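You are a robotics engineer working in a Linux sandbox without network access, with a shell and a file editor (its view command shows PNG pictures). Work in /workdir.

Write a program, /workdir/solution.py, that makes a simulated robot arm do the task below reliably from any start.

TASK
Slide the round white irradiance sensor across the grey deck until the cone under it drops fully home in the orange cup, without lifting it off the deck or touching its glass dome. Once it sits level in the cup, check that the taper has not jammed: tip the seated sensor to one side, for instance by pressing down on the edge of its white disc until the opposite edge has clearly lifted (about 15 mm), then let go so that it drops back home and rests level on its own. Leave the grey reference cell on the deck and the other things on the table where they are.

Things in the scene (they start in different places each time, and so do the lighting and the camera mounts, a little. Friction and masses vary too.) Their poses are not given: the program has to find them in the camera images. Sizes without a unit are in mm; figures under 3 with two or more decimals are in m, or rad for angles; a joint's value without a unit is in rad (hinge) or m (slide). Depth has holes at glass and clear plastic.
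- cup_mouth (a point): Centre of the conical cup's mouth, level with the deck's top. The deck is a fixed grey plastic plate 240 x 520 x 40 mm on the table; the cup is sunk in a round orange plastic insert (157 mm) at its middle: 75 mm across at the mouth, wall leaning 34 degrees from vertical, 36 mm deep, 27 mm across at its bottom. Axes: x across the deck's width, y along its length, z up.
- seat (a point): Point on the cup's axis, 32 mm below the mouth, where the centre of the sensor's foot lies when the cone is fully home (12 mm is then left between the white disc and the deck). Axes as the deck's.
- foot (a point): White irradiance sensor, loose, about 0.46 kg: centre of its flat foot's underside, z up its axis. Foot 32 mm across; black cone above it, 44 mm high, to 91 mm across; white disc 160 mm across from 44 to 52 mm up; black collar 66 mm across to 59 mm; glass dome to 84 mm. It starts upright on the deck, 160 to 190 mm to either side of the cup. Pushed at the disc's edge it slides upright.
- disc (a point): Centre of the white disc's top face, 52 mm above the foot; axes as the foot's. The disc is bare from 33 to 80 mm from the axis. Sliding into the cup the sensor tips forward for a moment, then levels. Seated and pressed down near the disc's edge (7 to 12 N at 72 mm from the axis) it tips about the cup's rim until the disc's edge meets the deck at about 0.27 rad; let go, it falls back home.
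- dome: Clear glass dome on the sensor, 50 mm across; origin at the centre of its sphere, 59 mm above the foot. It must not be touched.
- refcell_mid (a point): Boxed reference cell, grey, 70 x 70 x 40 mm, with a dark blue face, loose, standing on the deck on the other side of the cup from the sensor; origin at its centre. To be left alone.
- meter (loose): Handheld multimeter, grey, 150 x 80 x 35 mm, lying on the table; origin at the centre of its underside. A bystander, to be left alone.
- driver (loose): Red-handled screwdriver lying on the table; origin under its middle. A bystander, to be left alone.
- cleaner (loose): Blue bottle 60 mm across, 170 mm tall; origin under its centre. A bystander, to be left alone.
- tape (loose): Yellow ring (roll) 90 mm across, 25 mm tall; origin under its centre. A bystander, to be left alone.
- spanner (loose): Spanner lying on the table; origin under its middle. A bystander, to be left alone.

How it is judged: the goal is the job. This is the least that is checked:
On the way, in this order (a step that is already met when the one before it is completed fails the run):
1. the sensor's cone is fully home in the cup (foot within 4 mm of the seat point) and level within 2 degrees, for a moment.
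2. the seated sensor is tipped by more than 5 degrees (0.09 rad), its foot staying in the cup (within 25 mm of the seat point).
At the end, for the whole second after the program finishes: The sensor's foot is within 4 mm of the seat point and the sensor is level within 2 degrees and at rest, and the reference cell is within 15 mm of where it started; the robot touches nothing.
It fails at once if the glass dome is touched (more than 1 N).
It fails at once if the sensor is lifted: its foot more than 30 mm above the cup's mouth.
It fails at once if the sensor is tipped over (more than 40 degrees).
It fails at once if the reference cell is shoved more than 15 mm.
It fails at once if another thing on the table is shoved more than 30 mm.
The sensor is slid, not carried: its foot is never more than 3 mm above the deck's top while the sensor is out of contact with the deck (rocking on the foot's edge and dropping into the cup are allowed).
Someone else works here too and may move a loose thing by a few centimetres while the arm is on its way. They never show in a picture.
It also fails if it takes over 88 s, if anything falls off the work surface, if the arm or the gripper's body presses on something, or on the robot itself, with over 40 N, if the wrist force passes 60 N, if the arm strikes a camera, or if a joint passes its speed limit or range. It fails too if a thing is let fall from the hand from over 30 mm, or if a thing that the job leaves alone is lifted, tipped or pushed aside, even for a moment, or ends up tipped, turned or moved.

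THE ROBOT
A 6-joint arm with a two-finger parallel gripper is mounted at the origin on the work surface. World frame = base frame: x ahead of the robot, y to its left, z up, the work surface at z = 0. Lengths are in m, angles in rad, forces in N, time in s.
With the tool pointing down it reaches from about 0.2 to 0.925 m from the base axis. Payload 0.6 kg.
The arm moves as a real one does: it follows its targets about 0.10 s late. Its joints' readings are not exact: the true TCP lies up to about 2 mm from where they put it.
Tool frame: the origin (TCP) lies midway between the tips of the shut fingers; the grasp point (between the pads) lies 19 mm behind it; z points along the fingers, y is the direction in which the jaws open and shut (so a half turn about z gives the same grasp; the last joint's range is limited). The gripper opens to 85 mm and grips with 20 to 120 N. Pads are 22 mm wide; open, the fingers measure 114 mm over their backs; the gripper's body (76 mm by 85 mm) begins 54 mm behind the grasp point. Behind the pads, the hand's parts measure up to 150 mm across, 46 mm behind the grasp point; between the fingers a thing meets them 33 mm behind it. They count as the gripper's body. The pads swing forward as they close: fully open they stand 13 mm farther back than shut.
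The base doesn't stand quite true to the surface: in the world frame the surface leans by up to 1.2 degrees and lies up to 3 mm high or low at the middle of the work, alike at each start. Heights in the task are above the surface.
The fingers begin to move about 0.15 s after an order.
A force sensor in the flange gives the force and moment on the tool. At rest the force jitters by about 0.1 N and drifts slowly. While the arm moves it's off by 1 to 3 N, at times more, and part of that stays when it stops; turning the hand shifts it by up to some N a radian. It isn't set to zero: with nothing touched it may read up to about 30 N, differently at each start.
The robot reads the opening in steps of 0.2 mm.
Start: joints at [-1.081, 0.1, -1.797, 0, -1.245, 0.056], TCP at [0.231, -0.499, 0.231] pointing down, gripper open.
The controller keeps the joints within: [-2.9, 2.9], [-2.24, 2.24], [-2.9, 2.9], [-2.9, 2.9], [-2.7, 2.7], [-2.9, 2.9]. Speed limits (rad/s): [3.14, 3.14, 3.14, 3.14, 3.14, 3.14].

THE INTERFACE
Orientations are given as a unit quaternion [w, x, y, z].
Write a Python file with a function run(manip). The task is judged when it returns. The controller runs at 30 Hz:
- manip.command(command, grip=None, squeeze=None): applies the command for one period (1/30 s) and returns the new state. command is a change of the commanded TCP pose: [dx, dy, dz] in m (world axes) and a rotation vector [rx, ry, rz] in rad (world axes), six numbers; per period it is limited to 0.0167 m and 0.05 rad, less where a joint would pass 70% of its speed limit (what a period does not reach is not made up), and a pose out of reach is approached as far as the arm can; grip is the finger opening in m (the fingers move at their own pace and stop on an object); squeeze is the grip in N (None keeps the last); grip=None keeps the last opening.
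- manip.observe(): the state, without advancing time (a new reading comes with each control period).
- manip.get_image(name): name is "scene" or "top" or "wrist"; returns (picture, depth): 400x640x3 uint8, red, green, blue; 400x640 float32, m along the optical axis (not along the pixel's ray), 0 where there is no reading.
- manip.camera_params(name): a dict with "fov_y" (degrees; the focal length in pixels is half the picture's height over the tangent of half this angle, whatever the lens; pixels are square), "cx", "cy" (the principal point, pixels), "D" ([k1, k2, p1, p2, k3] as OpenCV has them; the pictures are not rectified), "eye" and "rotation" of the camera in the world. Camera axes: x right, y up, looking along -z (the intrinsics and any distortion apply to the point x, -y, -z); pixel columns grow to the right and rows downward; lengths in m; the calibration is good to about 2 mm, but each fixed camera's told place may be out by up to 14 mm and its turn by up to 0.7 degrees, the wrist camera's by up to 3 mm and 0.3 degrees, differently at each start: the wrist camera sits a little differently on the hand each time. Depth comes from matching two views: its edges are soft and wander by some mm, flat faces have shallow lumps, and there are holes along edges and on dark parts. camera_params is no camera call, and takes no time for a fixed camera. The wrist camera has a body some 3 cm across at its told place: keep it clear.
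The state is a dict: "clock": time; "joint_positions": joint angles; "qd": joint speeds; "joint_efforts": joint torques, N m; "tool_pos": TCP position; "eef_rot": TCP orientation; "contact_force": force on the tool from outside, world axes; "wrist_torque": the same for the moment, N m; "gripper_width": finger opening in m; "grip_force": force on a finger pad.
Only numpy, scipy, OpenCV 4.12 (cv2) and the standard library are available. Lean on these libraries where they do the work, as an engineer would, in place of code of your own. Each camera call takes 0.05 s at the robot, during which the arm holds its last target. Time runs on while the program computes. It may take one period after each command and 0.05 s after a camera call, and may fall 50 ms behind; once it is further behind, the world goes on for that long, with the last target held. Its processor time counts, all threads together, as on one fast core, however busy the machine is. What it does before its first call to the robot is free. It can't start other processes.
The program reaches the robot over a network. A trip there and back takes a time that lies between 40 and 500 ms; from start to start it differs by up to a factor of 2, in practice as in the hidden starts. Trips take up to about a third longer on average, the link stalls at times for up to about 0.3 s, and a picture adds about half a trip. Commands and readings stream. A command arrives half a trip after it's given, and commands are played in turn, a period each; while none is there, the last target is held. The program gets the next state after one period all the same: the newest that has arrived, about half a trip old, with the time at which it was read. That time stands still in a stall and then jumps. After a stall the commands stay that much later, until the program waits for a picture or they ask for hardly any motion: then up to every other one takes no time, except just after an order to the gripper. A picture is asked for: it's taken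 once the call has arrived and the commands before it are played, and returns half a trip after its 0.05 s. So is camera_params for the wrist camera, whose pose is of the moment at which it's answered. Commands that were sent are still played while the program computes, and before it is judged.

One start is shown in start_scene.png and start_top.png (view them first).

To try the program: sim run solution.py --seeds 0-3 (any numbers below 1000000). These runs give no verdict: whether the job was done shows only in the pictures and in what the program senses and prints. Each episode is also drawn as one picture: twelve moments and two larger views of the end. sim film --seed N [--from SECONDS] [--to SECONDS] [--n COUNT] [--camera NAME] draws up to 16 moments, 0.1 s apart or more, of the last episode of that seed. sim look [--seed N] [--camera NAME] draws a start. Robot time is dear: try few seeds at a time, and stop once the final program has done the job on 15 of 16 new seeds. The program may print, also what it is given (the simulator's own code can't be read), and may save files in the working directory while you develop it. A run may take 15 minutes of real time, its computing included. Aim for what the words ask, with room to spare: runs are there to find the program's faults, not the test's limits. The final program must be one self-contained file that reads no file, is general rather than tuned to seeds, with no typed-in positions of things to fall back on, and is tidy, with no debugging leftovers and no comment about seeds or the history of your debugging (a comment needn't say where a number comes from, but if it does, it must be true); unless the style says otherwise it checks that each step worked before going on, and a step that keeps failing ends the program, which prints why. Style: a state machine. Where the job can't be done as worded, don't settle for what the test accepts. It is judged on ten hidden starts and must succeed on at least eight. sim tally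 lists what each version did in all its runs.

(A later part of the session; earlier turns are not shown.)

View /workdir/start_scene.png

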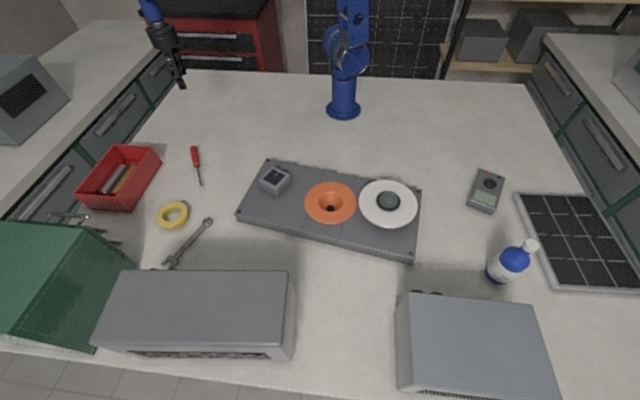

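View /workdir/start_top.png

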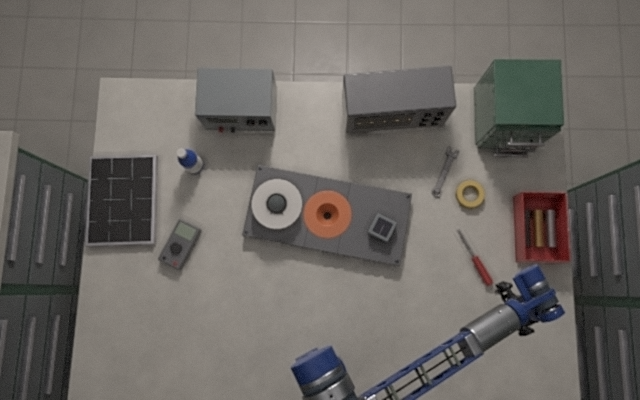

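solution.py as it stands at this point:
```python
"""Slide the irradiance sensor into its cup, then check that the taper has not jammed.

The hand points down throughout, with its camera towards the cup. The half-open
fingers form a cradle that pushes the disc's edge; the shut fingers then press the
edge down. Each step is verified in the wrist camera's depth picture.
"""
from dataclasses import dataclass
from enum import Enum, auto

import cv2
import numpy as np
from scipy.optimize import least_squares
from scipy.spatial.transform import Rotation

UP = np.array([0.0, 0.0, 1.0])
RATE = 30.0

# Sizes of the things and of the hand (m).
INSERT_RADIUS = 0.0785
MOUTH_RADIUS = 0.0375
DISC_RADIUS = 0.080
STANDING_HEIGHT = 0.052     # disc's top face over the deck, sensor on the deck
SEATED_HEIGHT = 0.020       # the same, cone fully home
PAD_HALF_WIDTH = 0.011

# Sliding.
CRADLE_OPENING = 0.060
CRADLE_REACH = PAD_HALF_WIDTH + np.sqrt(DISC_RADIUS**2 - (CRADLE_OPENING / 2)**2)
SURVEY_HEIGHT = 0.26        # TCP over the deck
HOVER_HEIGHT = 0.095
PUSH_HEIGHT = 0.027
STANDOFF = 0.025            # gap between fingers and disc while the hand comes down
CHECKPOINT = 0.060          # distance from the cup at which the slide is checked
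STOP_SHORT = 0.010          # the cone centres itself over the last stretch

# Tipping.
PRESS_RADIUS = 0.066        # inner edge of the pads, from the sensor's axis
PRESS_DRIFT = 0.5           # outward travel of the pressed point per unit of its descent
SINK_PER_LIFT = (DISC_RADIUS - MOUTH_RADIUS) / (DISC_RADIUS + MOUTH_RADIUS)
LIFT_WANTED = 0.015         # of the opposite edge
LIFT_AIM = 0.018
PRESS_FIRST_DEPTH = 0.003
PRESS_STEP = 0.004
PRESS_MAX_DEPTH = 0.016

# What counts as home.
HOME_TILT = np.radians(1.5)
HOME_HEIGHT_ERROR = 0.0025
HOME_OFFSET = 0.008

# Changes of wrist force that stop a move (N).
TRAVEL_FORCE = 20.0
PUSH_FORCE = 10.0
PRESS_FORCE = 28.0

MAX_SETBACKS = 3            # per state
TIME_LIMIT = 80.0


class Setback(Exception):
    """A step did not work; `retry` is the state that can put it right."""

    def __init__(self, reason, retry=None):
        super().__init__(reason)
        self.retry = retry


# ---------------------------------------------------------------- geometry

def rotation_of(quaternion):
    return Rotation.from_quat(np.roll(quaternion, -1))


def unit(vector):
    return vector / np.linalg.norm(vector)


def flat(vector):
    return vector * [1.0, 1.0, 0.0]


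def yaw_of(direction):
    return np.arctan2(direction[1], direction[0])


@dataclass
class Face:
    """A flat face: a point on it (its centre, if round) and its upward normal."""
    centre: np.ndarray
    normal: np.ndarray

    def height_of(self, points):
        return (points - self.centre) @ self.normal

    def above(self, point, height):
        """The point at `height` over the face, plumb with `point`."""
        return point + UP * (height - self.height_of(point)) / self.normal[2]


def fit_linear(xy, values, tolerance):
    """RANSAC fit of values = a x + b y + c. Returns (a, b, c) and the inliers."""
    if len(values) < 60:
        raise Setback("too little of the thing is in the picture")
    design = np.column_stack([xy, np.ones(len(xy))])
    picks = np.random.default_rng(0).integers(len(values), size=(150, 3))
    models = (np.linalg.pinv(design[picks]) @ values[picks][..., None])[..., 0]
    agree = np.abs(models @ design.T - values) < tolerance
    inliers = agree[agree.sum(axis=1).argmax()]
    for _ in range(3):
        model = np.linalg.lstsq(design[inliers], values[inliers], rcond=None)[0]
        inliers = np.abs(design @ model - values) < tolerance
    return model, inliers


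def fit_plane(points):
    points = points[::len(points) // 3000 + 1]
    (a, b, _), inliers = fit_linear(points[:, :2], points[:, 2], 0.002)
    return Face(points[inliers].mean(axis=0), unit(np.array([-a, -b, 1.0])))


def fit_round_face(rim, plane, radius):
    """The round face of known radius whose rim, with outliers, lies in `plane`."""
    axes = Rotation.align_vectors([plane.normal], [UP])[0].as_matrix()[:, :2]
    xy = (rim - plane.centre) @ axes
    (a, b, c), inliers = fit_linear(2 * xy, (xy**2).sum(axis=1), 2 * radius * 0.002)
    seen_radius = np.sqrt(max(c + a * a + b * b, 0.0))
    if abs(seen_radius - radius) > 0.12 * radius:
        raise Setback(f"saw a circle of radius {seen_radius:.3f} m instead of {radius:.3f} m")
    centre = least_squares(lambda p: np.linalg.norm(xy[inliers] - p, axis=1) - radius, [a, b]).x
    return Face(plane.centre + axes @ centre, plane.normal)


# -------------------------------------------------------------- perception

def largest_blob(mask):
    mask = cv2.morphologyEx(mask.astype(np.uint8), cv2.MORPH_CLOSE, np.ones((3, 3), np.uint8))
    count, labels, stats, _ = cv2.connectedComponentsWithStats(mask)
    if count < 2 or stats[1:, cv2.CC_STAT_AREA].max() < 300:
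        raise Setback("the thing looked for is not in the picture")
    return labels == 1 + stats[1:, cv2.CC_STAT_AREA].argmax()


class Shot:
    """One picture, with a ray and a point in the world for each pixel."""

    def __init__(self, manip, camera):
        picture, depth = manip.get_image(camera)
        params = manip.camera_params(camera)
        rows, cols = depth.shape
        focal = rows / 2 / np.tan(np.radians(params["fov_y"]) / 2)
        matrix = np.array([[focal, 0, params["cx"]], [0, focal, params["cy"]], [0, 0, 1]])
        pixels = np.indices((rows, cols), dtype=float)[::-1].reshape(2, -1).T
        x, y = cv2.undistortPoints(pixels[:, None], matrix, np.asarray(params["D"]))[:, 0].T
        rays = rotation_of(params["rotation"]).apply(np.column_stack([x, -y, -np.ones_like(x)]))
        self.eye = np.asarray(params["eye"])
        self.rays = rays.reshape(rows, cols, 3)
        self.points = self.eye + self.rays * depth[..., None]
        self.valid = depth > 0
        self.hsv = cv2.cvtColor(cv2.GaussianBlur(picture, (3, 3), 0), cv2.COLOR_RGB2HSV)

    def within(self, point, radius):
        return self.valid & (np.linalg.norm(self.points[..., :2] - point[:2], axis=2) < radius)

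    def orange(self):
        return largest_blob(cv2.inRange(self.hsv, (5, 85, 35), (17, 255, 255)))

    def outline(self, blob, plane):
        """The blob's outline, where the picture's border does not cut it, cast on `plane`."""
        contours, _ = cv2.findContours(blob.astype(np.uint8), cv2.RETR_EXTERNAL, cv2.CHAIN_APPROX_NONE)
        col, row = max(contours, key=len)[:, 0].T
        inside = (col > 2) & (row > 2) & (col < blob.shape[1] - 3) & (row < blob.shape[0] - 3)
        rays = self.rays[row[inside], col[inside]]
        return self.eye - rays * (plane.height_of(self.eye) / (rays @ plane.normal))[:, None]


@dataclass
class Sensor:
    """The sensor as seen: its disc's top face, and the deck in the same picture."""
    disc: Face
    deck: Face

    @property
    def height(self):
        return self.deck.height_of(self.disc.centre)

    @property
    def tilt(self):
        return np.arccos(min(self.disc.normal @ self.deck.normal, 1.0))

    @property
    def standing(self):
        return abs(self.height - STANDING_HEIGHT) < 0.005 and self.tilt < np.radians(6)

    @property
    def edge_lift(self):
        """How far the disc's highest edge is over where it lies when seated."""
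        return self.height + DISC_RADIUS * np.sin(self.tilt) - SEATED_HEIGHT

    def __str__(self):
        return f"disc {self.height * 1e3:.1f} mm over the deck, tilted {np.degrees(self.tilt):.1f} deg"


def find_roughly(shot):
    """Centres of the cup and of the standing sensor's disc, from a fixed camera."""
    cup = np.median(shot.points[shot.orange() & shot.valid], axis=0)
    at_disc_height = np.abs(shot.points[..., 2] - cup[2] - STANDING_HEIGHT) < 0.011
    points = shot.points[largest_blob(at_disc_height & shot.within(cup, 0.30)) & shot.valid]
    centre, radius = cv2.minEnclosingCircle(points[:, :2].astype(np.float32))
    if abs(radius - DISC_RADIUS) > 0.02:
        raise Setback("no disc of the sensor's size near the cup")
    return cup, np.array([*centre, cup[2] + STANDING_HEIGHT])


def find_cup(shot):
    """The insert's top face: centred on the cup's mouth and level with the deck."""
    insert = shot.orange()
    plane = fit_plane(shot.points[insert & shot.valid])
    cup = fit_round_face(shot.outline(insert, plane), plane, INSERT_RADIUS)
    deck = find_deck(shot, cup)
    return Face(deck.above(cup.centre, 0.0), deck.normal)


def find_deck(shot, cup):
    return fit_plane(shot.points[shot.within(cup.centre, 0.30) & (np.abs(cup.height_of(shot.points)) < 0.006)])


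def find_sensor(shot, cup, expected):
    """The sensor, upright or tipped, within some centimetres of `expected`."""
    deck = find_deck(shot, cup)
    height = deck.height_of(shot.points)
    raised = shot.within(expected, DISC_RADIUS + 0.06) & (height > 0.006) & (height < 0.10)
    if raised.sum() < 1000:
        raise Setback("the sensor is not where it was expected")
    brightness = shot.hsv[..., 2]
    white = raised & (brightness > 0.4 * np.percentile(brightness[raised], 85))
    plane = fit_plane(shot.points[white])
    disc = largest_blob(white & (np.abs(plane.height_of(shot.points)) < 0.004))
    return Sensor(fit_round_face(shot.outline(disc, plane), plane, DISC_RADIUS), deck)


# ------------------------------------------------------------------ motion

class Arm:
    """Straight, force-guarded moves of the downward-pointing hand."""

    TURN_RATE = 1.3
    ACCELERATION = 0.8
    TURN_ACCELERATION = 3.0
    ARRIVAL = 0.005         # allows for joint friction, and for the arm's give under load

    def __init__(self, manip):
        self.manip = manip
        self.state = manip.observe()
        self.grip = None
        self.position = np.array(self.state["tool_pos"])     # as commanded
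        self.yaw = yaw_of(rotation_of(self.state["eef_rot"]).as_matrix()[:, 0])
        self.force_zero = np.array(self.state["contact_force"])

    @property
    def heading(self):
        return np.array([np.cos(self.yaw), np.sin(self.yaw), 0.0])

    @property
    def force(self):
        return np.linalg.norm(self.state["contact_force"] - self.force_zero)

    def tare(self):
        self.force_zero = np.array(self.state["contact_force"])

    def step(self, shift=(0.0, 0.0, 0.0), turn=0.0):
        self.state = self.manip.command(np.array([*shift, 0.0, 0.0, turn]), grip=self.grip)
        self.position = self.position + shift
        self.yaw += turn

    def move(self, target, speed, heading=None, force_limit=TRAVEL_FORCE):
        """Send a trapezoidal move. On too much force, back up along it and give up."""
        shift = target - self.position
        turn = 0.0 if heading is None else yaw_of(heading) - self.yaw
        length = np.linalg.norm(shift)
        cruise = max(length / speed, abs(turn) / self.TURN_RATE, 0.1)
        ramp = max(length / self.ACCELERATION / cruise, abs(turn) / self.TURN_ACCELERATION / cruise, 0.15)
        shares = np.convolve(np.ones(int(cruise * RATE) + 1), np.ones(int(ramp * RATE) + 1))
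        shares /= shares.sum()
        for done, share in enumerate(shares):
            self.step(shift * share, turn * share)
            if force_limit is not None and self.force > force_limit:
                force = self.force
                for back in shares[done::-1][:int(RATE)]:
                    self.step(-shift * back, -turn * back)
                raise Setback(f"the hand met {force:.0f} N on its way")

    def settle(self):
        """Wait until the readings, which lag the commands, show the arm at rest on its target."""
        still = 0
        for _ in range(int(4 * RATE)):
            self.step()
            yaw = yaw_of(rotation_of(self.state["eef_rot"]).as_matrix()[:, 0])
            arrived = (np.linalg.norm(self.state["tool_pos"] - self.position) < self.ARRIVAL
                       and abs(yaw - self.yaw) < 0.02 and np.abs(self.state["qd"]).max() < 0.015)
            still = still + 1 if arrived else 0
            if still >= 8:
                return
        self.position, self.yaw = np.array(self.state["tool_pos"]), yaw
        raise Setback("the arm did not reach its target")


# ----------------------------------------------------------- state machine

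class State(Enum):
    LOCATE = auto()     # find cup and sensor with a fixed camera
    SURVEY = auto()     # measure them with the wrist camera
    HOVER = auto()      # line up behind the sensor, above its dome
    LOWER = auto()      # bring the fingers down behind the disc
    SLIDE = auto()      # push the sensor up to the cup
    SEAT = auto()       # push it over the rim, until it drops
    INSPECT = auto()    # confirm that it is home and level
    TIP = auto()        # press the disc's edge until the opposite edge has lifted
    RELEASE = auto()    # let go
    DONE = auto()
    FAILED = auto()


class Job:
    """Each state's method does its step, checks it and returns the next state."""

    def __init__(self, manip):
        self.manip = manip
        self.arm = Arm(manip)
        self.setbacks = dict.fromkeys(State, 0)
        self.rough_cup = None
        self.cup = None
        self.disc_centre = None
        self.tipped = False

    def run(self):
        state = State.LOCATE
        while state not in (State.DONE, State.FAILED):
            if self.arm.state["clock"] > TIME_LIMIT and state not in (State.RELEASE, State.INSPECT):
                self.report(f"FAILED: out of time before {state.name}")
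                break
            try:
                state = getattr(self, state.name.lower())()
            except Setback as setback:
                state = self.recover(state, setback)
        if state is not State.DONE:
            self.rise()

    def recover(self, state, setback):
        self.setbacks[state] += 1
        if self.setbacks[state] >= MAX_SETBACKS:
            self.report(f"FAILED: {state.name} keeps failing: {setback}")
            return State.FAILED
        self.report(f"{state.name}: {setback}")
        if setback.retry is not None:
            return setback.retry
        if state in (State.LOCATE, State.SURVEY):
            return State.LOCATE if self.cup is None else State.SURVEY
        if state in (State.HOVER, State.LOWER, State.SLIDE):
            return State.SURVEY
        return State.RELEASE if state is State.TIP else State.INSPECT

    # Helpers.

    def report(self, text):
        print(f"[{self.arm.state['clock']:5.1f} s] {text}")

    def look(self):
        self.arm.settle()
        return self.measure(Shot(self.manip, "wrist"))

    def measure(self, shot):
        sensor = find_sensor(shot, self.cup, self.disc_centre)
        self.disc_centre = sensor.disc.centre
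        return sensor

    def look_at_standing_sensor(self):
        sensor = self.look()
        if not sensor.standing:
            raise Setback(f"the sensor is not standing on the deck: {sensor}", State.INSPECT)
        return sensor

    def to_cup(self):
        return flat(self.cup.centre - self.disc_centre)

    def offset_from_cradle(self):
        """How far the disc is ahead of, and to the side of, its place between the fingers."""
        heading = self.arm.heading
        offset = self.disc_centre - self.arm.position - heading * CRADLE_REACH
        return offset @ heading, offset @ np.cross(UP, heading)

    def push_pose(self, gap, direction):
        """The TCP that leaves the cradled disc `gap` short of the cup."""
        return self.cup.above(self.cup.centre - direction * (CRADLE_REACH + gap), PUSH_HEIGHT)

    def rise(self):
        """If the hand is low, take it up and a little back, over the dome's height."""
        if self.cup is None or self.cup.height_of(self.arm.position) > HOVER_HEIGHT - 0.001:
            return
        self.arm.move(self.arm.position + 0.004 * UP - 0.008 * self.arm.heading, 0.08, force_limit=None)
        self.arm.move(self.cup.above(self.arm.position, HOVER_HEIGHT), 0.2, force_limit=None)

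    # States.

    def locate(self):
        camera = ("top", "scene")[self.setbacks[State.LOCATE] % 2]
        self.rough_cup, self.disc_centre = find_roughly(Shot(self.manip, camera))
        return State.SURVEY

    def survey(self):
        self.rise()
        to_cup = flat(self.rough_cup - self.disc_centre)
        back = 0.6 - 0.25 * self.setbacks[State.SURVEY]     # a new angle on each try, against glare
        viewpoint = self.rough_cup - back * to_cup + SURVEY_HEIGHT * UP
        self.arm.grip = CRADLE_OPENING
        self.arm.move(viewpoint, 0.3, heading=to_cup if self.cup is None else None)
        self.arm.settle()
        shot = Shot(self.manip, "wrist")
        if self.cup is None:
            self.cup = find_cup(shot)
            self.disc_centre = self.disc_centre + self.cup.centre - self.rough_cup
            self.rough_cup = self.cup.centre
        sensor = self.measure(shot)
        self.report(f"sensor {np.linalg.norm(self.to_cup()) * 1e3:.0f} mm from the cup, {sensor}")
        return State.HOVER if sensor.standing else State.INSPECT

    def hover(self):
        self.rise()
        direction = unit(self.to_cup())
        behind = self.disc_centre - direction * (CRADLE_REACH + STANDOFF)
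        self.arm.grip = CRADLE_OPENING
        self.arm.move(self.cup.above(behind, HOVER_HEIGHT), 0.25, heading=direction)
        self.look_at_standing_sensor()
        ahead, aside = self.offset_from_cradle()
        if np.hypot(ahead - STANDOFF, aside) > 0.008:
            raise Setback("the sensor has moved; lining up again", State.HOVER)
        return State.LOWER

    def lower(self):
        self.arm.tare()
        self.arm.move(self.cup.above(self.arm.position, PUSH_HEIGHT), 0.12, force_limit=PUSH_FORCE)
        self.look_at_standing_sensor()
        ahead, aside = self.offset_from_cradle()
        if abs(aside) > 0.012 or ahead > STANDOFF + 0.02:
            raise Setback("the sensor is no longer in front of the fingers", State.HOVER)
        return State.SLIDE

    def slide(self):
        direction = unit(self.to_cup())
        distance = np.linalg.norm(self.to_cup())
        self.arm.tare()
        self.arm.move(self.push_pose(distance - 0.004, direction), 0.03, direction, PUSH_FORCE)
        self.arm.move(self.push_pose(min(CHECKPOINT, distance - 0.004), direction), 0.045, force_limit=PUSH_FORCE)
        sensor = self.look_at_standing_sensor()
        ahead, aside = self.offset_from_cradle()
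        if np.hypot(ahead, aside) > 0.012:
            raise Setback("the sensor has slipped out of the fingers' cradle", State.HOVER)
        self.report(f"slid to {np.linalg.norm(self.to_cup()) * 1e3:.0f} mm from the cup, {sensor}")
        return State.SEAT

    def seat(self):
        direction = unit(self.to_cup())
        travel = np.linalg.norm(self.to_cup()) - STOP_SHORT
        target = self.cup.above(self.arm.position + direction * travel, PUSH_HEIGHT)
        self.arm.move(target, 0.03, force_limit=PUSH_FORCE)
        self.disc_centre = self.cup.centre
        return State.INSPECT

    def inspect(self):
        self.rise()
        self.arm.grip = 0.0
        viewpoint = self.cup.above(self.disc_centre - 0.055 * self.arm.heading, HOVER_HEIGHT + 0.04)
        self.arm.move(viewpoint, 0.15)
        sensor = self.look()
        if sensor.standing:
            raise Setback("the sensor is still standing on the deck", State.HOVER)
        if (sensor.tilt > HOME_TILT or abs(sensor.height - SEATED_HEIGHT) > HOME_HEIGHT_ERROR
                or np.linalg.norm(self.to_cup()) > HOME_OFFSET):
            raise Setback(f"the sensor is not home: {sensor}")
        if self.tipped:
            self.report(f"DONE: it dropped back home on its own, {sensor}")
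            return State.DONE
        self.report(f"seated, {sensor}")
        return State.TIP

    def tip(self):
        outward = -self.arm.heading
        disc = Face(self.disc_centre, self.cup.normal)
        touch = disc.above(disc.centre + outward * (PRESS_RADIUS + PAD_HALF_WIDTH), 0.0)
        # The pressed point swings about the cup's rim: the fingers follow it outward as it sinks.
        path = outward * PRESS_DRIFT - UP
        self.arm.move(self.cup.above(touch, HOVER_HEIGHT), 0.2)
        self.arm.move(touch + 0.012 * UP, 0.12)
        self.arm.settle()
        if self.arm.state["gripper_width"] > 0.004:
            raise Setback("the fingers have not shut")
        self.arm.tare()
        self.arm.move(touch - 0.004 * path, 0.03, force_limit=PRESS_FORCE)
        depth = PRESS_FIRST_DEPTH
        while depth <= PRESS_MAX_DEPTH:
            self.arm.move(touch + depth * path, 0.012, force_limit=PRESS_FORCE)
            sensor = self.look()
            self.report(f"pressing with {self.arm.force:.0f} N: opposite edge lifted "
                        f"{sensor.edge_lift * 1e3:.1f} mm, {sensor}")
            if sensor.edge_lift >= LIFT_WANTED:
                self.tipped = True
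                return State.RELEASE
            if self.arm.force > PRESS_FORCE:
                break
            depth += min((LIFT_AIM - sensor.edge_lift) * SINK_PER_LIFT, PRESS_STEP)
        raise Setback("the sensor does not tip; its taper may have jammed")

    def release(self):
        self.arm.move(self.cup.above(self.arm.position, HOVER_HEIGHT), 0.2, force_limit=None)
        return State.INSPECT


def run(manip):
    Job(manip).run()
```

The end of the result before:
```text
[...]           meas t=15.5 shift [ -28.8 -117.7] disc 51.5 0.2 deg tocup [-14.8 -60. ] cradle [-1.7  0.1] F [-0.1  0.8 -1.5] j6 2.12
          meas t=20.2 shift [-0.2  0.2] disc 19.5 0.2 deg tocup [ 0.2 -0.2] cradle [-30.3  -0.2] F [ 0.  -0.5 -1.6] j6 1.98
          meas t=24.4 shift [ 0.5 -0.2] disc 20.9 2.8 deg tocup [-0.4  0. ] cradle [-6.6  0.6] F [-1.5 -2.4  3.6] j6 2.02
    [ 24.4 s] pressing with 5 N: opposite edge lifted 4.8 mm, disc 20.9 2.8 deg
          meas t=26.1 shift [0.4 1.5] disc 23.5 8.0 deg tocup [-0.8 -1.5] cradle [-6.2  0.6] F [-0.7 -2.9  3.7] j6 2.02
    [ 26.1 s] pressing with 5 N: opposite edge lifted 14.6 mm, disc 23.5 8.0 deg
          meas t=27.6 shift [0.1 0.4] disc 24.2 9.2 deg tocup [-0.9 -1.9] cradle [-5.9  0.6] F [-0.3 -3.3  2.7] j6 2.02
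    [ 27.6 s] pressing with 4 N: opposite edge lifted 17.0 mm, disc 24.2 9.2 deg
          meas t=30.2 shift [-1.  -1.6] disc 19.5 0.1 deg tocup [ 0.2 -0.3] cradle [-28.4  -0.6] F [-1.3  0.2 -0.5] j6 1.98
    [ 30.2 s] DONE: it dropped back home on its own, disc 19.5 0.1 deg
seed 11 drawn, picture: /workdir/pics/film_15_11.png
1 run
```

```bash
cd /workdir; cat > t4.py <<'E'
import pickle,glob,numpy as np,solution as S
from solution import *
class M:
    def __init__(s,p): s.p=p
    def get_image(s,n): return s.p[0],s.p[1]
    def camera_params(s,n): return s.p[2]
fl=S.fit_linear;rec=[]
def f(xy,v,t):
    m,i=fl(xy,v,t)
    if t<.001: rec.append('%.1f/%.2f'%(1e3*np.sqrt(m[2]+m[0]**2+m[1]**2),i.mean()))
    return m,i
S.fit_linear=f
for fn in sorted(glob.glob('data/q_*.pkl'))[1:]:
    pics,log=pickle.load(open(fn,'rb'));rec.clear()
    t=Shot(M(pics[0]),'');c,e=find_roughly(t);w=Shot(M(pics[1]),'');cup=find_cup(w);e=e+cup.centre-c
    ring=w.within(cup.centre,.072)&~w.within(cup.centre,.042)&(abs(cup.height_of(w.points))<.003)
    for k,p in enumerate(pics[1:9]):
        try: e=find_sensor(Shot(M(p),''),cup,e).disc.centre
        except Setback: e=cup.centre; e=find_sensor(Shot(M(p),''),cup,e+ (0 if k!=3 else .06*unit(flat(p[3]['tool_pos']-e)))).disc.centre
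        if k==2: e=cup.centre+.06*unit(flat(e-cup.centre))
        if k==3: e=cup.centre
    print(np.percentile(w.hsv[ring],[1,99],axis=0).T.astype(int).tolist(),*rec)
E
python3 t4.py
```

```bash
cd /workdir; sim run solution.py --seeds 100-107 | tee r1.txt | sed 's/ mm over the deck, tilted//'
```

```text
[[9, 10], [135, 150], [134, 160]] 78.5/1.00 77.4/0.91 78.4/0.65 78.8/0.68 78.8/0.62 78.6/1.00 79.0/0.57 79.0/0.59 79.0/0.60
[[8, 9], [138, 154], [94, 147]] 78.1/1.00 76.3/0.87 77.9/0.63 78.2/0.65 78.3/0.58 78.2/1.00 78.4/0.94 78.4/0.57 78.4/0.58
[[8, 9], [135, 148], [134, 155]] 78.1/1.00 76.6/0.91 77.8/0.64 78.0/0.68 78.1/0.62 77.7/1.00 78.2/0.92 78.2/0.92 77.8/0.99
[[10, 10], [131, 151], [139, 155]] 78.4/1.00 76.9/0.88 78.3/0.64 78.5/0.67 78.5/0.60 78.2/1.00 78.6/0.93 78.7/0.94 78.6/0.95
[[10, 11], [133, 147], [154, 167]] 78.0/1.00 76.6/0.87 77.8/0.64 78.2/0.67 78.3/0.61 78.1/1.00 78.3/0.93 78.3/0.94 78.4/0.95
[[9, 10], [139, 146], [125, 158]] 78.9/1.00 76.8/0.99 78.4/0.64 78.8/0.66 78.7/0.55 78.4/1.00 78.9/0.91 78.9/0.91 78.4/1.00
[[8, 9], [143, 161], [96, 161]] 78.9/1.00 76.8/0.92 78.1/0.63 78.8/0.66 78.6/0.58 78.4/1.00 78.4/1.00 78.4/1.00
[[10, 11], [134, 146], [151, 159]] 78.0/1.00 77.0/0.88 78.4/0.64 78.6/0.67 78.5/0.62 78.3/1.00 78.6/0.92 78.7/0.94 78.4/0.99
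[[8, 9], [143, 162], [95, 161]] 78.9/1.00 77.1/0.90 78.2/0.63 78.8/0.66 78.7/0.62 78.4/1.00 78.8/0.90 78.8/0.89 78.5/1.00
Traceback (most recent call last):
  File "/workdir/t4.py", line 18, in <module>
    try: e=find_sensor(Shot(M(p),''),cup,e).disc.centre
           ~~~~~~~~~~~^^^^^^^^^^^^^^^^^^^^^
  File "/workdir/solution.py", line 238, in find_sensor
    return Sensor(fit_round_face(shot.outline(disc, plane), plane, DISC_RADIUS), deck)
                  ~~~~~~~~~~~~~~^^^^^^^^^^^^^^^^^^^^^^^^^^^^^^^^^^^^^^^^^^^^^^^
  File "/workdir/solution.py", line 128, in fit_round_face
    raise Setback(f"saw a circle of radius {seen_radius:.3f} m instead of {radius:.3f} m")
solution.Setback: saw a circle of radius 0.015 m instead of 0.080 m

During handling of the above exception, another exception occurred:

Traceback (most recent call last):
  File "/workdir/t4.py", line 19, in <module>
    except Setback: e=cup.centre; e=find_sensor(Shot(M(p),''),cup,e+ (0 if k!=3 else .06*unit(flat(p[3]['tool_pos']-e)))).disc.centre
                                    ~~~~~~~~~~~^^^^^^^^^^^^^^^^^^^^^^^^^^^^^^^^^^^^^^^^^^^^^^^^^^^^^^^^^^^^^^^^^^^^^^^^^^
  File "/workdir/solution.py", line 238, in find_sensor
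    return Sensor(fit_round_face(shot.outline(disc, plane), plane, DISC_RADIUS), deck)
                  ~~~~~~~~~~~~~~^^^^^^^^^^^^^^^^^^^^^^^^^^^^^^^^^^^^^^^^^^^^^^^
  File "/workdir/solution.py", line 128, in fit_round_face
    raise Setback(f"saw a circle of radius {seen_radius:.3f} m instead of {radius:.3f} m")
solution.Setback: saw a circle of radius 0.015 m instead of 0.080 m
```

```text
seed 100: ran (28.19 s, 0.51 s of it while the program computed)
  peaks (forces smoothed over 0.04 s; joint_speed as a share of its limit): {'wrist_N': 4.68, 'joint_speed': 0.31}
  printed:
    [  3.5 s] sensor 175 mm from the cup, disc 51.7 0.1 deg
    [ 12.6 s] slid to 62 mm from the cup, disc 51.7 0.3 deg
    [ 17.2 s] seated, disc 20.2 0.2 deg
    [ 21.1 s] pressing with 5 N: opposite edge lifted 5.0 mm, disc 21.3 2.7 deg
    [ 22.7 s] pressing with 5 N: opposite edge lifted 14.4 mm, disc 23.7 7.6 deg
    [ 24.0 s] pressing with 5 N: opposite edge lifted 16.8 mm, disc 24.3 9.0 deg
    [ 26.3 s] DONE: it dropped back home on its own, disc 20.2 0.0 deg
seed 101: ran (28.17 s, 0.42 s of it while the program computed)
  peaks (forces smoothed over 0.04 s; joint_speed as a share of its limit): {'wrist_N': 3.99, 'joint_speed': 0.28}
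  printed:
    [  3.6 s] sensor 178 mm from the cup, disc 51.7 0.0 deg
    [ 12.8 s] slid to 61 mm from the cup, disc 51.7 0.1 deg
    [ 17.2 s] seated, disc 19.5 0.2 deg
    [ 21.1 s] pressing with 4 N: opposite edge lifted 2.3 mm, disc 20.3 1.5 deg
    [ 22.6 s] pressing with 4 N: opposite edge lifted 12.4 mm, disc 23.0 6.7 deg
    [ 23.9 s] pressing with 4 N: opposite edge lifted 16.4 mm, disc 24.1 8.9 deg
    [ 26.2 s] DONE: it dropped back home on its own, disc 19.5 0.1 deg
seed 102: ran (28.26 s, 0.39 s of it while the program computed)
  peaks (forces smoothed over 0.04 s; joint_speed as a share of its limit): {'wrist_N': 7.2, 'joint_speed': 0.25}
  printed:
    [  3.6 s] sensor 180 mm from the cup, disc 52.0 0.0 deg
    [ 14.2 s] slid to 60 mm from the cup, disc 52.2 0.1 deg
    [ 19.0 s] seated, disc 19.6 0.2 deg
    [ 23.4 s] pressing with 5 N: opposite edge lifted 17.3 mm, disc 24.3 9.4 deg
    [ 26.0 s] DONE: it dropped back home on its own, disc 19.7 0.1 deg
seed 103: ran (30.87 s, 0.37 s of it while the program computed)
  peaks (forces smoothed over 0.04 s; joint_speed as a share of its limit): {'wrist_N': 5.37, 'joint_speed': 0.25}
  printed:
    [  3.8 s] sensor 164 mm from the cup, disc 52.1 0.1 deg
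    [ 14.2 s] slid to 62 mm from the cup, disc 52.3 0.1 deg
    [ 19.4 s] seated, disc 20.3 0.1 deg
    [ 23.9 s] pressing with 5 N: opposite edge lifted 11.9 mm, disc 23.1 6.3 deg
    [ 25.8 s] pressing with 5 N: opposite edge lifted 17.4 mm, disc 24.5 9.3 deg
    [ 28.5 s] DONE: it dropped back home on its own, disc 20.3 0.1 deg
seed 104: ran (28.5 s, 0.18 s of it while the program computed)
  peaks (forces smoothed over 0.04 s; joint_speed as a share of its limit): {'wrist_N': 5.38, 'joint_speed': 0.29}
  printed:
    [  3.7 s] sensor 179 mm from the cup, disc 51.8 0.1 deg
    [ 13.5 s] slid to 62 mm from the cup, disc 52.0 0.3 deg
    [ 18.1 s] seated, disc 19.6 0.1 deg
    [ 22.3 s] pressing with 5 N: opposite edge lifted 6.1 mm, disc 21.3 3.5 deg
    [ 23.9 s] pressing with 6 N: opposite edge lifted 15.9 mm, disc 23.9 8.6 deg
    [ 26.4 s] DONE: it dropped back home on its own, disc 19.6 0.1 deg
seed 105: ran (29.59 s, 0.42 s of it while the program computed)
  peaks (forces smoothed over 0.04 s; joint_speed as a share of its limit): {'wrist_N': 4.36, 'joint_speed': 0.25}
  printed:
    [  3.6 s] sensor 177 mm from the cup, disc 51.9 0.1 deg
    [ 13.9 s] slid to 60 mm from the cup, disc 52.0 0.2 deg
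    [ 18.7 s] seated, disc 20.1 0.0 deg
    [ 23.1 s] pressing with 4 N: opposite edge lifted 7.0 mm, disc 21.8 3.7 deg
    [ 24.9 s] pressing with 4 N: opposite edge lifted 16.9 mm, disc 24.4 9.0 deg
    [ 27.4 s] DONE: it dropped back home on its own, disc 20.2 0.1 deg
seed 106: ran (28.5 s, 0.42 s of it while the program computed)
  peaks (forces smoothed over 0.04 s; joint_speed as a share of its limit): {'wrist_N': 4.46, 'joint_speed': 0.28}
  printed:
    [  3.4 s] sensor 165 mm from the cup, disc 51.9 0.1 deg
    [ 13.2 s] slid to 60 mm from the cup, disc 52.1 0.2 deg
    [ 17.8 s] seated, disc 19.7 0.1 deg
    [ 22.2 s] pressing with 5 N: opposite edge lifted 7.9 mm, disc 21.9 4.3 deg
    [ 23.9 s] pressing with 5 N: opposite edge lifted 17.5 mm, disc 24.4 9.5 deg
    [ 26.4 s] DONE: it dropped back home on its own, disc 19.6 0.0 deg
seed 107: ran (27.82 s, 0.12 s of it while the program computed)
  peaks (forces smoothed over 0.04 s; joint_speed as a share of its limit): {'wrist_N': 4.28, 'joint_speed': 0.27}
  printed:
    [  3.6 s] sensor 164 mm from the cup, disc 51.6 0.1 deg
    [ 12.8 s] slid to 60 mm from the cup, disc 51.9 0.2 deg
    [ 17.5 s] seated, disc 19.7 0.0 deg
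    [ 21.7 s] pressing with 5 N: opposite edge lifted 9.1 mm, disc 22.2 5.0 deg
    [ 23.3 s] pressing with 4 N: opposite edge lifted 17.5 mm, disc 24.4 9.4 deg
    [ 25.8 s] DONE: it dropped back home on its own, disc 19.7 0.0 deg
seed 100 drawn, picture: /workdir/pics/film_23_100.png
seed 101 drawn, picture: /workdir/pics/film_23_101.png
seed 102 drawn, picture: /workdir/pics/film_23_102.png
seed 103 drawn, picture: /workdir/pics/film_23_103.png
seed 104 drawn, picture: /workdir/pics/film_23_104.png
seed 105 drawn, picture: /workdir/pics/film_23_105.png
seed 106 drawn, picture: /workdir/pics/film_23_106.png
seed 107 drawn, picture: /workdir/pics/film_23_107.png
8 run
```

```bash
cd /workdir; python3 - <<'E'
s=open('solution.py').read()
def rep(a,b):
    global s
    assert s.count(a)==1,a
    s=s.replace(a,b)
rep('''def fit_linear(xy, values, tolerance):
    """RANSAC fit of values = a x + b y + c. Returns (a, b, c) and the inliers."""
''','''def fit_linear(xy, values, tolerance, plausible):
    """RANSAC fit of values = a x + b y + c, with plausible(a, b, c). Returns (a, b, c) and the inliers."""
''')
rep("size=(150, 3)","size=(250, 3)")
rep('''    agree = np.abs(''','''    models = models[plausible(*models.T)]
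    if len(models) == 0:
        raise Setback("what is in the picture does not have the expected shape")
    agree = np.abs(''')
rep("points[:, 2], 0.002)","points[:, 2], 0.002, lambda a, b, c: np.hypot(a, b) < 1.0)")
rep('''    axes = Rotation.align_vectors([plane.normal]''','''    def right_size(a, b, c):
        return np.abs((c + a * a + b * b) / radius**2 - 1.0) < 0.2

    axes = Rotation.align_vectors([plane.normal]''')
rep('''2 * radius * 0.002)
    seen_radius = np.sqrt(max(c + a * a + b * b, 0.0))
    if abs(seen_radius - radius) > 0.12 * radius:
        raise Setback(f"saw a circle of radius {seen_radius:.3f} m instead of {radius:.3f} m")
''','''2 * radius * 0.002, right_size)
    if not right_size(a, b, c) or inliers.mean() < 0.3:
        raise Setback(f"no circle of radius {radius:.3f} m in the picture")
''')
open('solution.py','w').write(s)
t=open('t4.py').read().replace("def f(xy,v,t):","def f(xy,v,t,p):").replace("fl(xy,v,t)","fl(xy,v,t,p)").replace("[1:]:","[1:-1]:")
open('t4.py','w').write(t)
E
python3 t4.py
```

View /workdir/pics/film_23_102.png

```text
[[9, 10], [135, 150], [134, 160]] 78.5/1.00 77.4/0.92 78.4/0.65 78.8/0.68 78.8/0.62 78.6/1.00 79.0/0.57 79.0/0.60 79.0/0.60
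[[8, 9], [138, 154], [94, 147]] 78.1/1.00 76.3/0.87 77.9/0.63 78.2/0.65 78.3/0.58 78.2/1.00 78.4/0.94 78.4/0.57 78.4/0.58
[[8, 9], [135, 148], [134, 155]] 78.1/1.00 76.7/0.91 77.8/0.64 78.0/0.68 78.1/0.62 77.7/1.00 78.2/0.92 78.2/0.92 77.8/0.99
[[10, 10], [131, 151], [139, 155]] 78.4/1.00 76.9/0.88 78.3/0.64 78.5/0.67 78.5/0.60 78.2/1.00 78.6/0.93 78.7/0.94 78.6/0.95
[[10, 11], [133, 147], [154, 167]] 78.0/1.00 76.6/0.87 77.8/0.64 78.2/0.67 78.3/0.61 78.1/1.00 78.3/0.93 78.3/0.94 78.4/0.95
[[9, 10], [139, 146], [125, 158]] 78.9/1.00 76.8/1.00 78.4/0.64 78.8/0.66 78.7/0.55 78.4/1.00 78.9/0.91 78.9/0.91 78.4/1.00
[[8, 9], [143, 161], [96, 161]] 78.9/1.00 76.8/0.92 78.1/0.63 78.8/0.66 78.6/0.58 78.4/1.00 78.4/1.00 78.4/1.00
[[10, 11], [134, 146], [151, 159]] 78.0/1.00 77.0/0.89 78.4/0.64 78.6/0.67 78.5/0.62 78.3/1.00 78.6/0.92 78.7/0.94 78.4/0.99
[[8, 9], [143, 162], [95, 161]] 78.9/1.00 77.1/0.90 78.2/0.63 78.8/0.66 78.7/0.62 78.4/1.00 78.8/0.90 78.8/0.89 78.5/1.00
```

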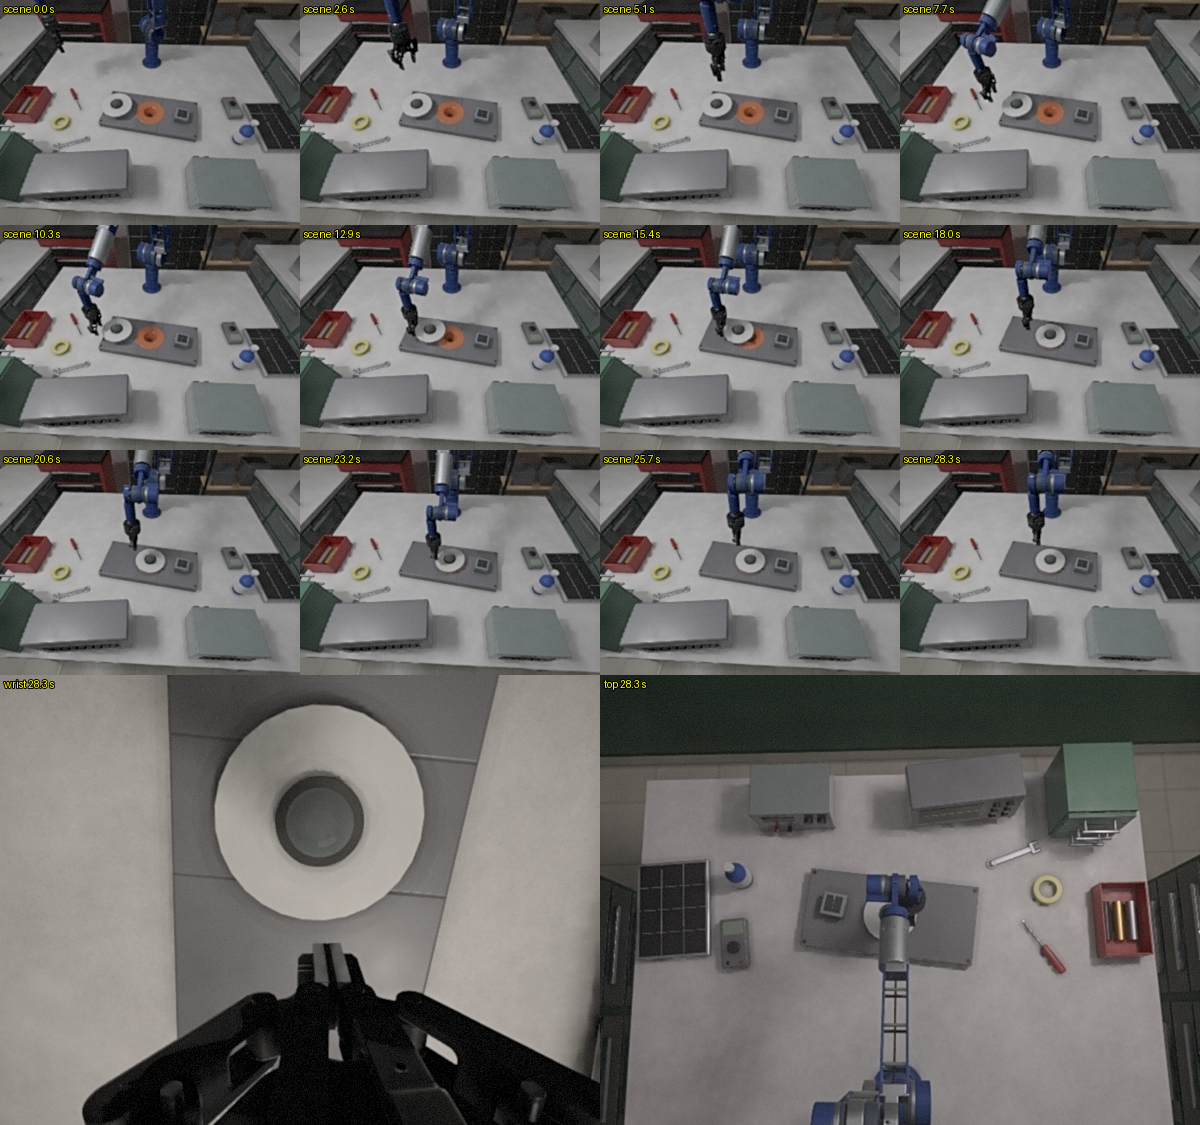

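```bash
cd /workdir; sim run solution.py --seeds 200-207 > r2.txt; grep -v 'drawn\|printed\|slid to' r2.txt | sed 's/ mm over the deck, tilted//;s/(forces.*limit)//'
```

```text
seed 200: ran (26.74 s, 0.4 s of it while the program computed)
  peaks : {'wrist_N': 6.12, 'joint_speed': 0.29}
    [  3.6 s] sensor 174 mm from the cup, disc 51.8 0.1 deg
    [ 17.3 s] seated, disc 19.7 0.2 deg
    [ 21.2 s] pressing with 6 N: opposite edge lifted 12.2 mm, disc 22.9 6.6 deg
    [ 22.5 s] pressing with 6 N: opposite edge lifted 17.7 mm, disc 24.3 9.6 deg
    [ 24.8 s] DONE: it dropped back home on its own, disc 19.6 0.1 deg
seed 201: ran (30.01 s, 0.44 s of it while the program computed)
  peaks : {'wrist_N': 4.04, 'joint_speed': 0.25}
    [  3.8 s] sensor 173 mm from the cup, disc 51.8 0.1 deg
    [ 19.1 s] seated, disc 19.8 0.0 deg
    [ 23.4 s] pressing with 3 N: opposite edge lifted 12.4 mm, disc 23.1 6.7 deg
    [ 25.1 s] pressing with 3 N: opposite edge lifted 17.4 mm, disc 24.3 9.4 deg
    [ 27.8 s] DONE: it dropped back home on its own, disc 19.7 0.1 deg
seed 202: ran (28.72 s, 0.42 s of it while the program computed)
  peaks : {'wrist_N': 4.19, 'joint_speed': 0.27}
    [  3.7 s] sensor 162 mm from the cup, disc 52.2 0.0 deg
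    [ 18.0 s] seated, disc 20.3 0.2 deg
    [ 22.4 s] pressing with 5 N: opposite edge lifted 11.7 mm, disc 23.1 6.2 deg
    [ 24.1 s] pressing with 3 N: opposite edge lifted 16.9 mm, disc 24.4 9.0 deg
    [ 26.6 s] DONE: it dropped back home on its own, disc 20.2 0.0 deg
seed 203: ran (30.82 s, 0.42 s of it while the program computed)
  peaks : {'wrist_N': 6.15, 'joint_speed': 0.28}
    [  3.9 s] sensor 181 mm from the cup, disc 51.8 0.1 deg
    [ 19.6 s] seated, disc 19.6 0.2 deg
    [ 24.1 s] pressing with 5 N: opposite edge lifted 14.4 mm, disc 23.5 7.9 deg
    [ 25.7 s] pressing with 5 N: opposite edge lifted 18.3 mm, disc 24.5 9.9 deg
    [ 28.5 s] DONE: it dropped back home on its own, disc 19.6 0.0 deg
seed 204: ran (26.39 s, 0.47 s of it while the program computed)
  peaks : {'wrist_N': 4.07, 'joint_speed': 0.27}
    [  3.6 s] sensor 166 mm from the cup, disc 51.9 0.1 deg
    [ 16.9 s] seated, disc 20.3 0.1 deg
    [ 20.8 s] pressing with 3 N: opposite edge lifted 12.0 mm, disc 23.2 6.4 deg
    [ 22.2 s] pressing with 3 N: opposite edge lifted 17.5 mm, disc 24.5 9.3 deg
    [ 24.4 s] DONE: it dropped back home on its own, disc 20.3 0.1 deg
seed 205: ran (26.91 s, 0.3 s of it while the program computed)
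  peaks : {'wrist_N': 6.04, 'joint_speed': 0.28}
    [  3.7 s] sensor 164 mm from the cup, disc 52.0 0.0 deg
    [ 16.9 s] seated, disc 19.8 0.1 deg
    [ 21.0 s] pressing with 5 N: opposite edge lifted 8.8 mm, disc 22.1 4.8 deg
    [ 22.6 s] pressing with 5 N: opposite edge lifted 17.6 mm, disc 24.4 9.5 deg
    [ 24.9 s] DONE: it dropped back home on its own, disc 19.7 0.2 deg
seed 206: ran (29.27 s, 0.25 s of it while the program computed)
  peaks : {'wrist_N': 4.46, 'joint_speed': 0.26}
    [  3.5 s] sensor 162 mm from the cup, disc 51.7 0.0 deg
    [ 18.1 s] seated, disc 19.6 0.2 deg
    [ 22.5 s] pressing with 4 N: opposite edge lifted 10.5 mm, disc 22.5 5.7 deg
    [ 24.2 s] pressing with 4 N: opposite edge lifted 17.5 mm, disc 24.4 9.4 deg
    [ 27.0 s] DONE: it dropped back home on its own, disc 19.6 0.2 deg
seed 207: ran (28.09 s, 0.37 s of it while the program computed)
  peaks : {'wrist_N': 5.09, 'joint_speed': 0.26}
    [  3.6 s] sensor 158 mm from the cup, disc 51.7 0.1 deg
    [ 17.4 s] seated, disc 19.5 0.2 deg
    [ 21.7 s] pressing with 5 N: opposite edge lifted 5.3 mm, disc 21.1 3.1 deg
    [ 23.4 s] pressing with 5 N: opposite edge lifted 15.6 mm, disc 23.8 8.5 deg
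    [ 25.9 s] DONE: it dropped back home on its own, disc 19.6 0.0 deg
8 run
```

```bash
cd /workdir; sim run solution.py --seeds 208-215 > r3.txt; grep -v 'drawn\|printed\|slid to' r3.txt | sed 's/ mm over the deck, tilted//;s/(forces.*limit)//'; sim tally
python3 - <<'E'
import re,cv2,numpy as np
fs=re.findall(r'/workdir/\S+png',open('r2.txt').read()+open('r3.txt').read())
t=[np.hstack([(i:=cv2.imread(f))[50:190,30:290],i[500:640,930:1190]]) for f in fs]
cv2.imwrite('a.png',np.vstack([np.hstack(t[i:i+4]) for i in range(0,16,4)]))
E
```

View /workdir/a.png

```text
seed 208: ran (26.51 s, 0.05 s of it while the program computed)
  peaks : {'wrist_N': 4.77, 'joint_speed': 0.26}
    [  3.3 s] sensor 181 mm from the cup, disc 52.4 0.1 deg
    [ 17.0 s] seated, disc 19.7 0.2 deg
    [ 20.9 s] pressing with 4 N: opposite edge lifted 9.1 mm, disc 22.3 4.9 deg
    [ 22.3 s] pressing with 5 N: opposite edge lifted 17.4 mm, disc 24.4 9.4 deg
    [ 24.6 s] DONE: it dropped back home on its own, disc 19.7 0.1 deg
seed 209: ran (29.53 s, 0.07 s of it while the program computed)
  peaks : {'wrist_N': 4.41, 'joint_speed': 0.24}
    [  3.3 s] sensor 177 mm from the cup, disc 52.2 0.1 deg
    [ 18.2 s] seated, disc 20.3 0.2 deg
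    [ 22.7 s] pressing with 4 N: opposite edge lifted 7.6 mm, disc 22.1 3.9 deg
    [ 24.5 s] pressing with 4 N: opposite edge lifted 16.5 mm, disc 24.3 8.7 deg
    [ 27.1 s] DONE: it dropped back home on its own, disc 20.2 0.0 deg
seed 210: ran (26.48 s, 0.14 s of it while the program computed)
  peaks : {'wrist_N': 5.32, 'joint_speed': 0.28}
    [  3.7 s] sensor 169 mm from the cup, disc 52.1 0.1 deg
    [ 17.1 s] seated, disc 20.1 0.1 deg
    [ 20.9 s] pressing with 6 N: opposite edge lifted 8.8 mm, disc 22.3 4.7 deg
    [ 22.3 s] pressing with 5 N: opposite edge lifted 16.7 mm, disc 24.3 9.0 deg
    [ 24.6 s] DONE: it dropped back home on its own, disc 19.9 0.1 deg
seed 211: ran (29.69 s)
  peaks : {'wrist_N': 5.72, 'joint_speed': 0.25}
    [  0.0 s] LOCATE: no disc of the sensor's size near the cup
    [  4.1 s] sensor 185 mm from the cup, disc 52.1 0.1 deg
    [ 19.0 s] seated, disc 19.6 0.2 deg
    [ 23.3 s] pressing with 6 N: opposite edge lifted 10.0 mm, disc 22.4 5.5 deg
    [ 25.0 s] pressing with 6 N: opposite edge lifted 17.7 mm, disc 24.4 9.6 deg
    [ 27.5 s] DONE: it dropped back home on its own, disc 19.6 0.1 deg
seed 212: ran (28.62 s, 0.38 s of it while the program computed)
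  peaks : {'wrist_N': 4.6, 'joint_speed': 0.28}
    [  3.6 s] sensor 165 mm from the cup, disc 51.7 0.0 deg
    [ 17.4 s] seated, disc 19.6 0.0 deg
    [ 21.3 s] pressing with 4 N: opposite edge lifted 3.5 mm, disc 20.6 2.0 deg
    [ 22.9 s] pressing with 5 N: opposite edge lifted 12.8 mm, disc 23.2 6.9 deg
    [ 24.2 s] pressing with 5 N: opposite edge lifted 16.5 mm, disc 24.1 8.9 deg
    [ 26.6 s] DONE: it dropped back home on its own, disc 19.5 0.1 deg
seed 213: ran (31.38 s, 0.06 s of it while the program computed)
  peaks : {'wrist_N': 4.48, 'joint_speed': 0.27}
    [  3.9 s] sensor 182 mm from the cup, disc 51.9 0.1 deg
    [ 19.7 s] seated, disc 20.3 0.2 deg
    [ 24.2 s] pressing with 4 N: opposite edge lifted 8.1 mm, disc 22.2 4.2 deg
    [ 26.3 s] pressing with 4 N: opposite edge lifted 17.1 mm, disc 24.5 9.1 deg
    [ 29.0 s] DONE: it dropped back home on its own, disc 20.3 0.0 deg
seed 214: ran (30.32 s)
  peaks : {'wrist_N': 4.94, 'joint_speed': 0.27}
    [  3.8 s] sensor 166 mm from the cup, disc 51.6 0.0 deg
    [ 18.3 s] seated, disc 20.0 0.1 deg
    [ 22.6 s] pressing with 5 N: opposite edge lifted 5.4 mm, disc 21.3 2.9 deg
    [ 24.4 s] pressing with 5 N: opposite edge lifted 14.9 mm, disc 23.8 8.0 deg
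    [ 25.6 s] pressing with 4 N: opposite edge lifted 17.0 mm, disc 24.3 9.1 deg
    [ 28.2 s] DONE: it dropped back home on its own, disc 19.9 0.1 deg
seed 215: ran (27.57 s, 0.38 s of it while the program computed)
  peaks : {'wrist_N': 5.6, 'joint_speed': 0.23}
    [  3.5 s] sensor 162 mm from the cup, disc 52.2 0.2 deg
    [ 18.4 s] seated, disc 20.0 0.1 deg
    [ 22.8 s] pressing with 6 N: opposite edge lifted 15.3 mm, disc 23.9 8.2 deg
    [ 25.3 s] DONE: it dropped back home on its own, disc 20.1 0.0 deg
8 run
version 1, probe.py: 4 runs, on seeds 0-3; peak wrist force 0 N, highest fall 0 mm, largest shift of a thing to be left alone 0 mm
version 2, probe2.py: 1 runs, on seeds 0; peak wrist force 2 N, highest fall 14 mm, largest shift of a thing to be left alone 0 mm
version 3, dev.py: 2 runs, on seeds 17-18; peak wrist force 6 N, highest fall 13 mm, largest shift of a thing to be left alone 0 mm
version 4, dev.py: 6 runs, on seeds 4-9; peak wrist force 8 N, highest fall 12 mm, largest shift of a thing to be left alone 0 mm
version 5, dev.py: 1 runs, on seeds 5; peak wrist force 7 N, highest fall 12 mm, largest shift of a thing to be left alone 0 mm
version 6, dev2.py: 1 runs, on seeds 11; peak wrist force 4 N, highest fall 12 mm, largest shift of a thing to be left alone 0 mm
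version 7, solution.py: 8 runs, on seeds 100-107; peak wrist force 7 N, highest fall 12 mm, largest shift of a thing to be left alone 0 mm
version 8, solution.py as it stands: 16 runs, on seeds 200-215; peak wrist force 6 N, highest fall 13 mm, largest shift of a thing to be left alone 0 mm
```

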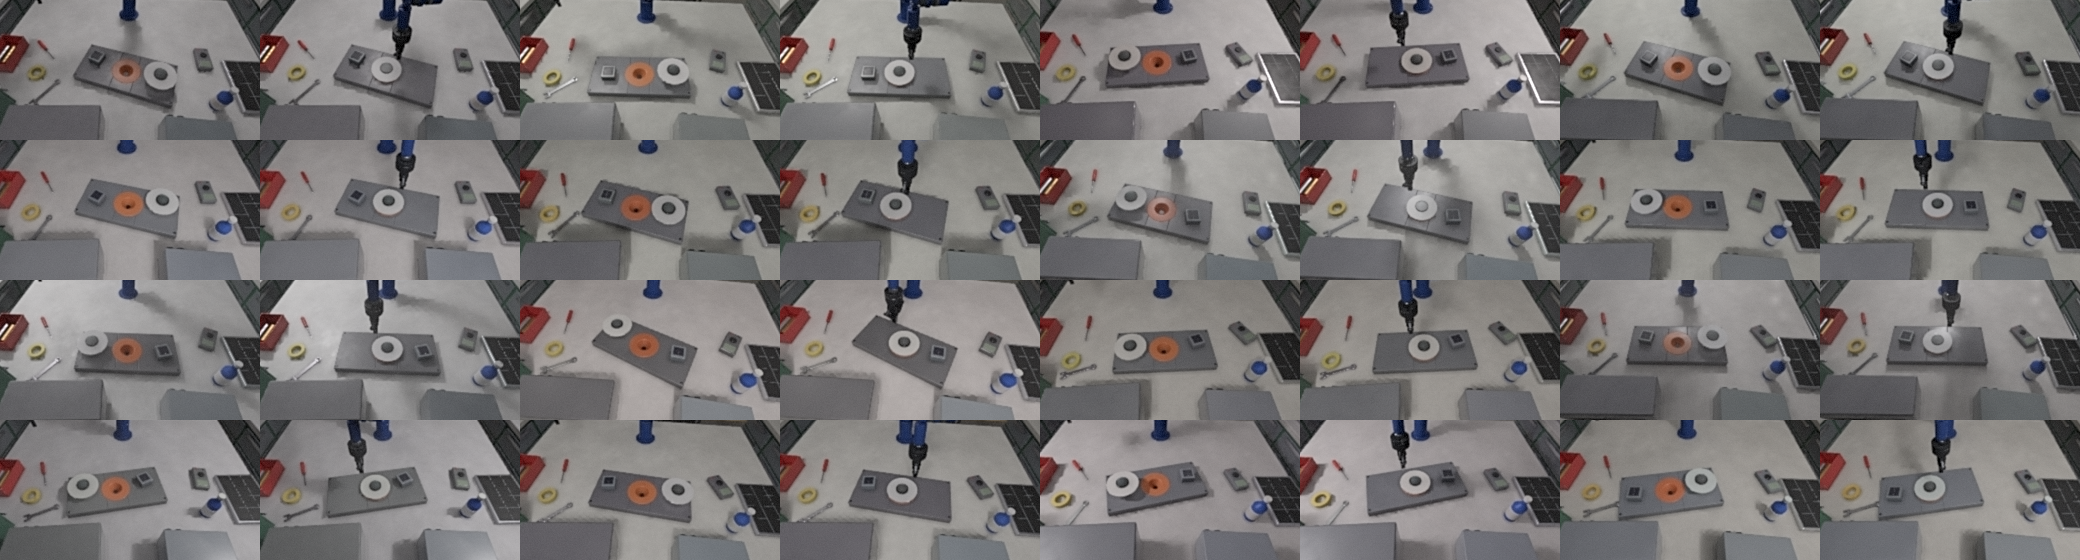

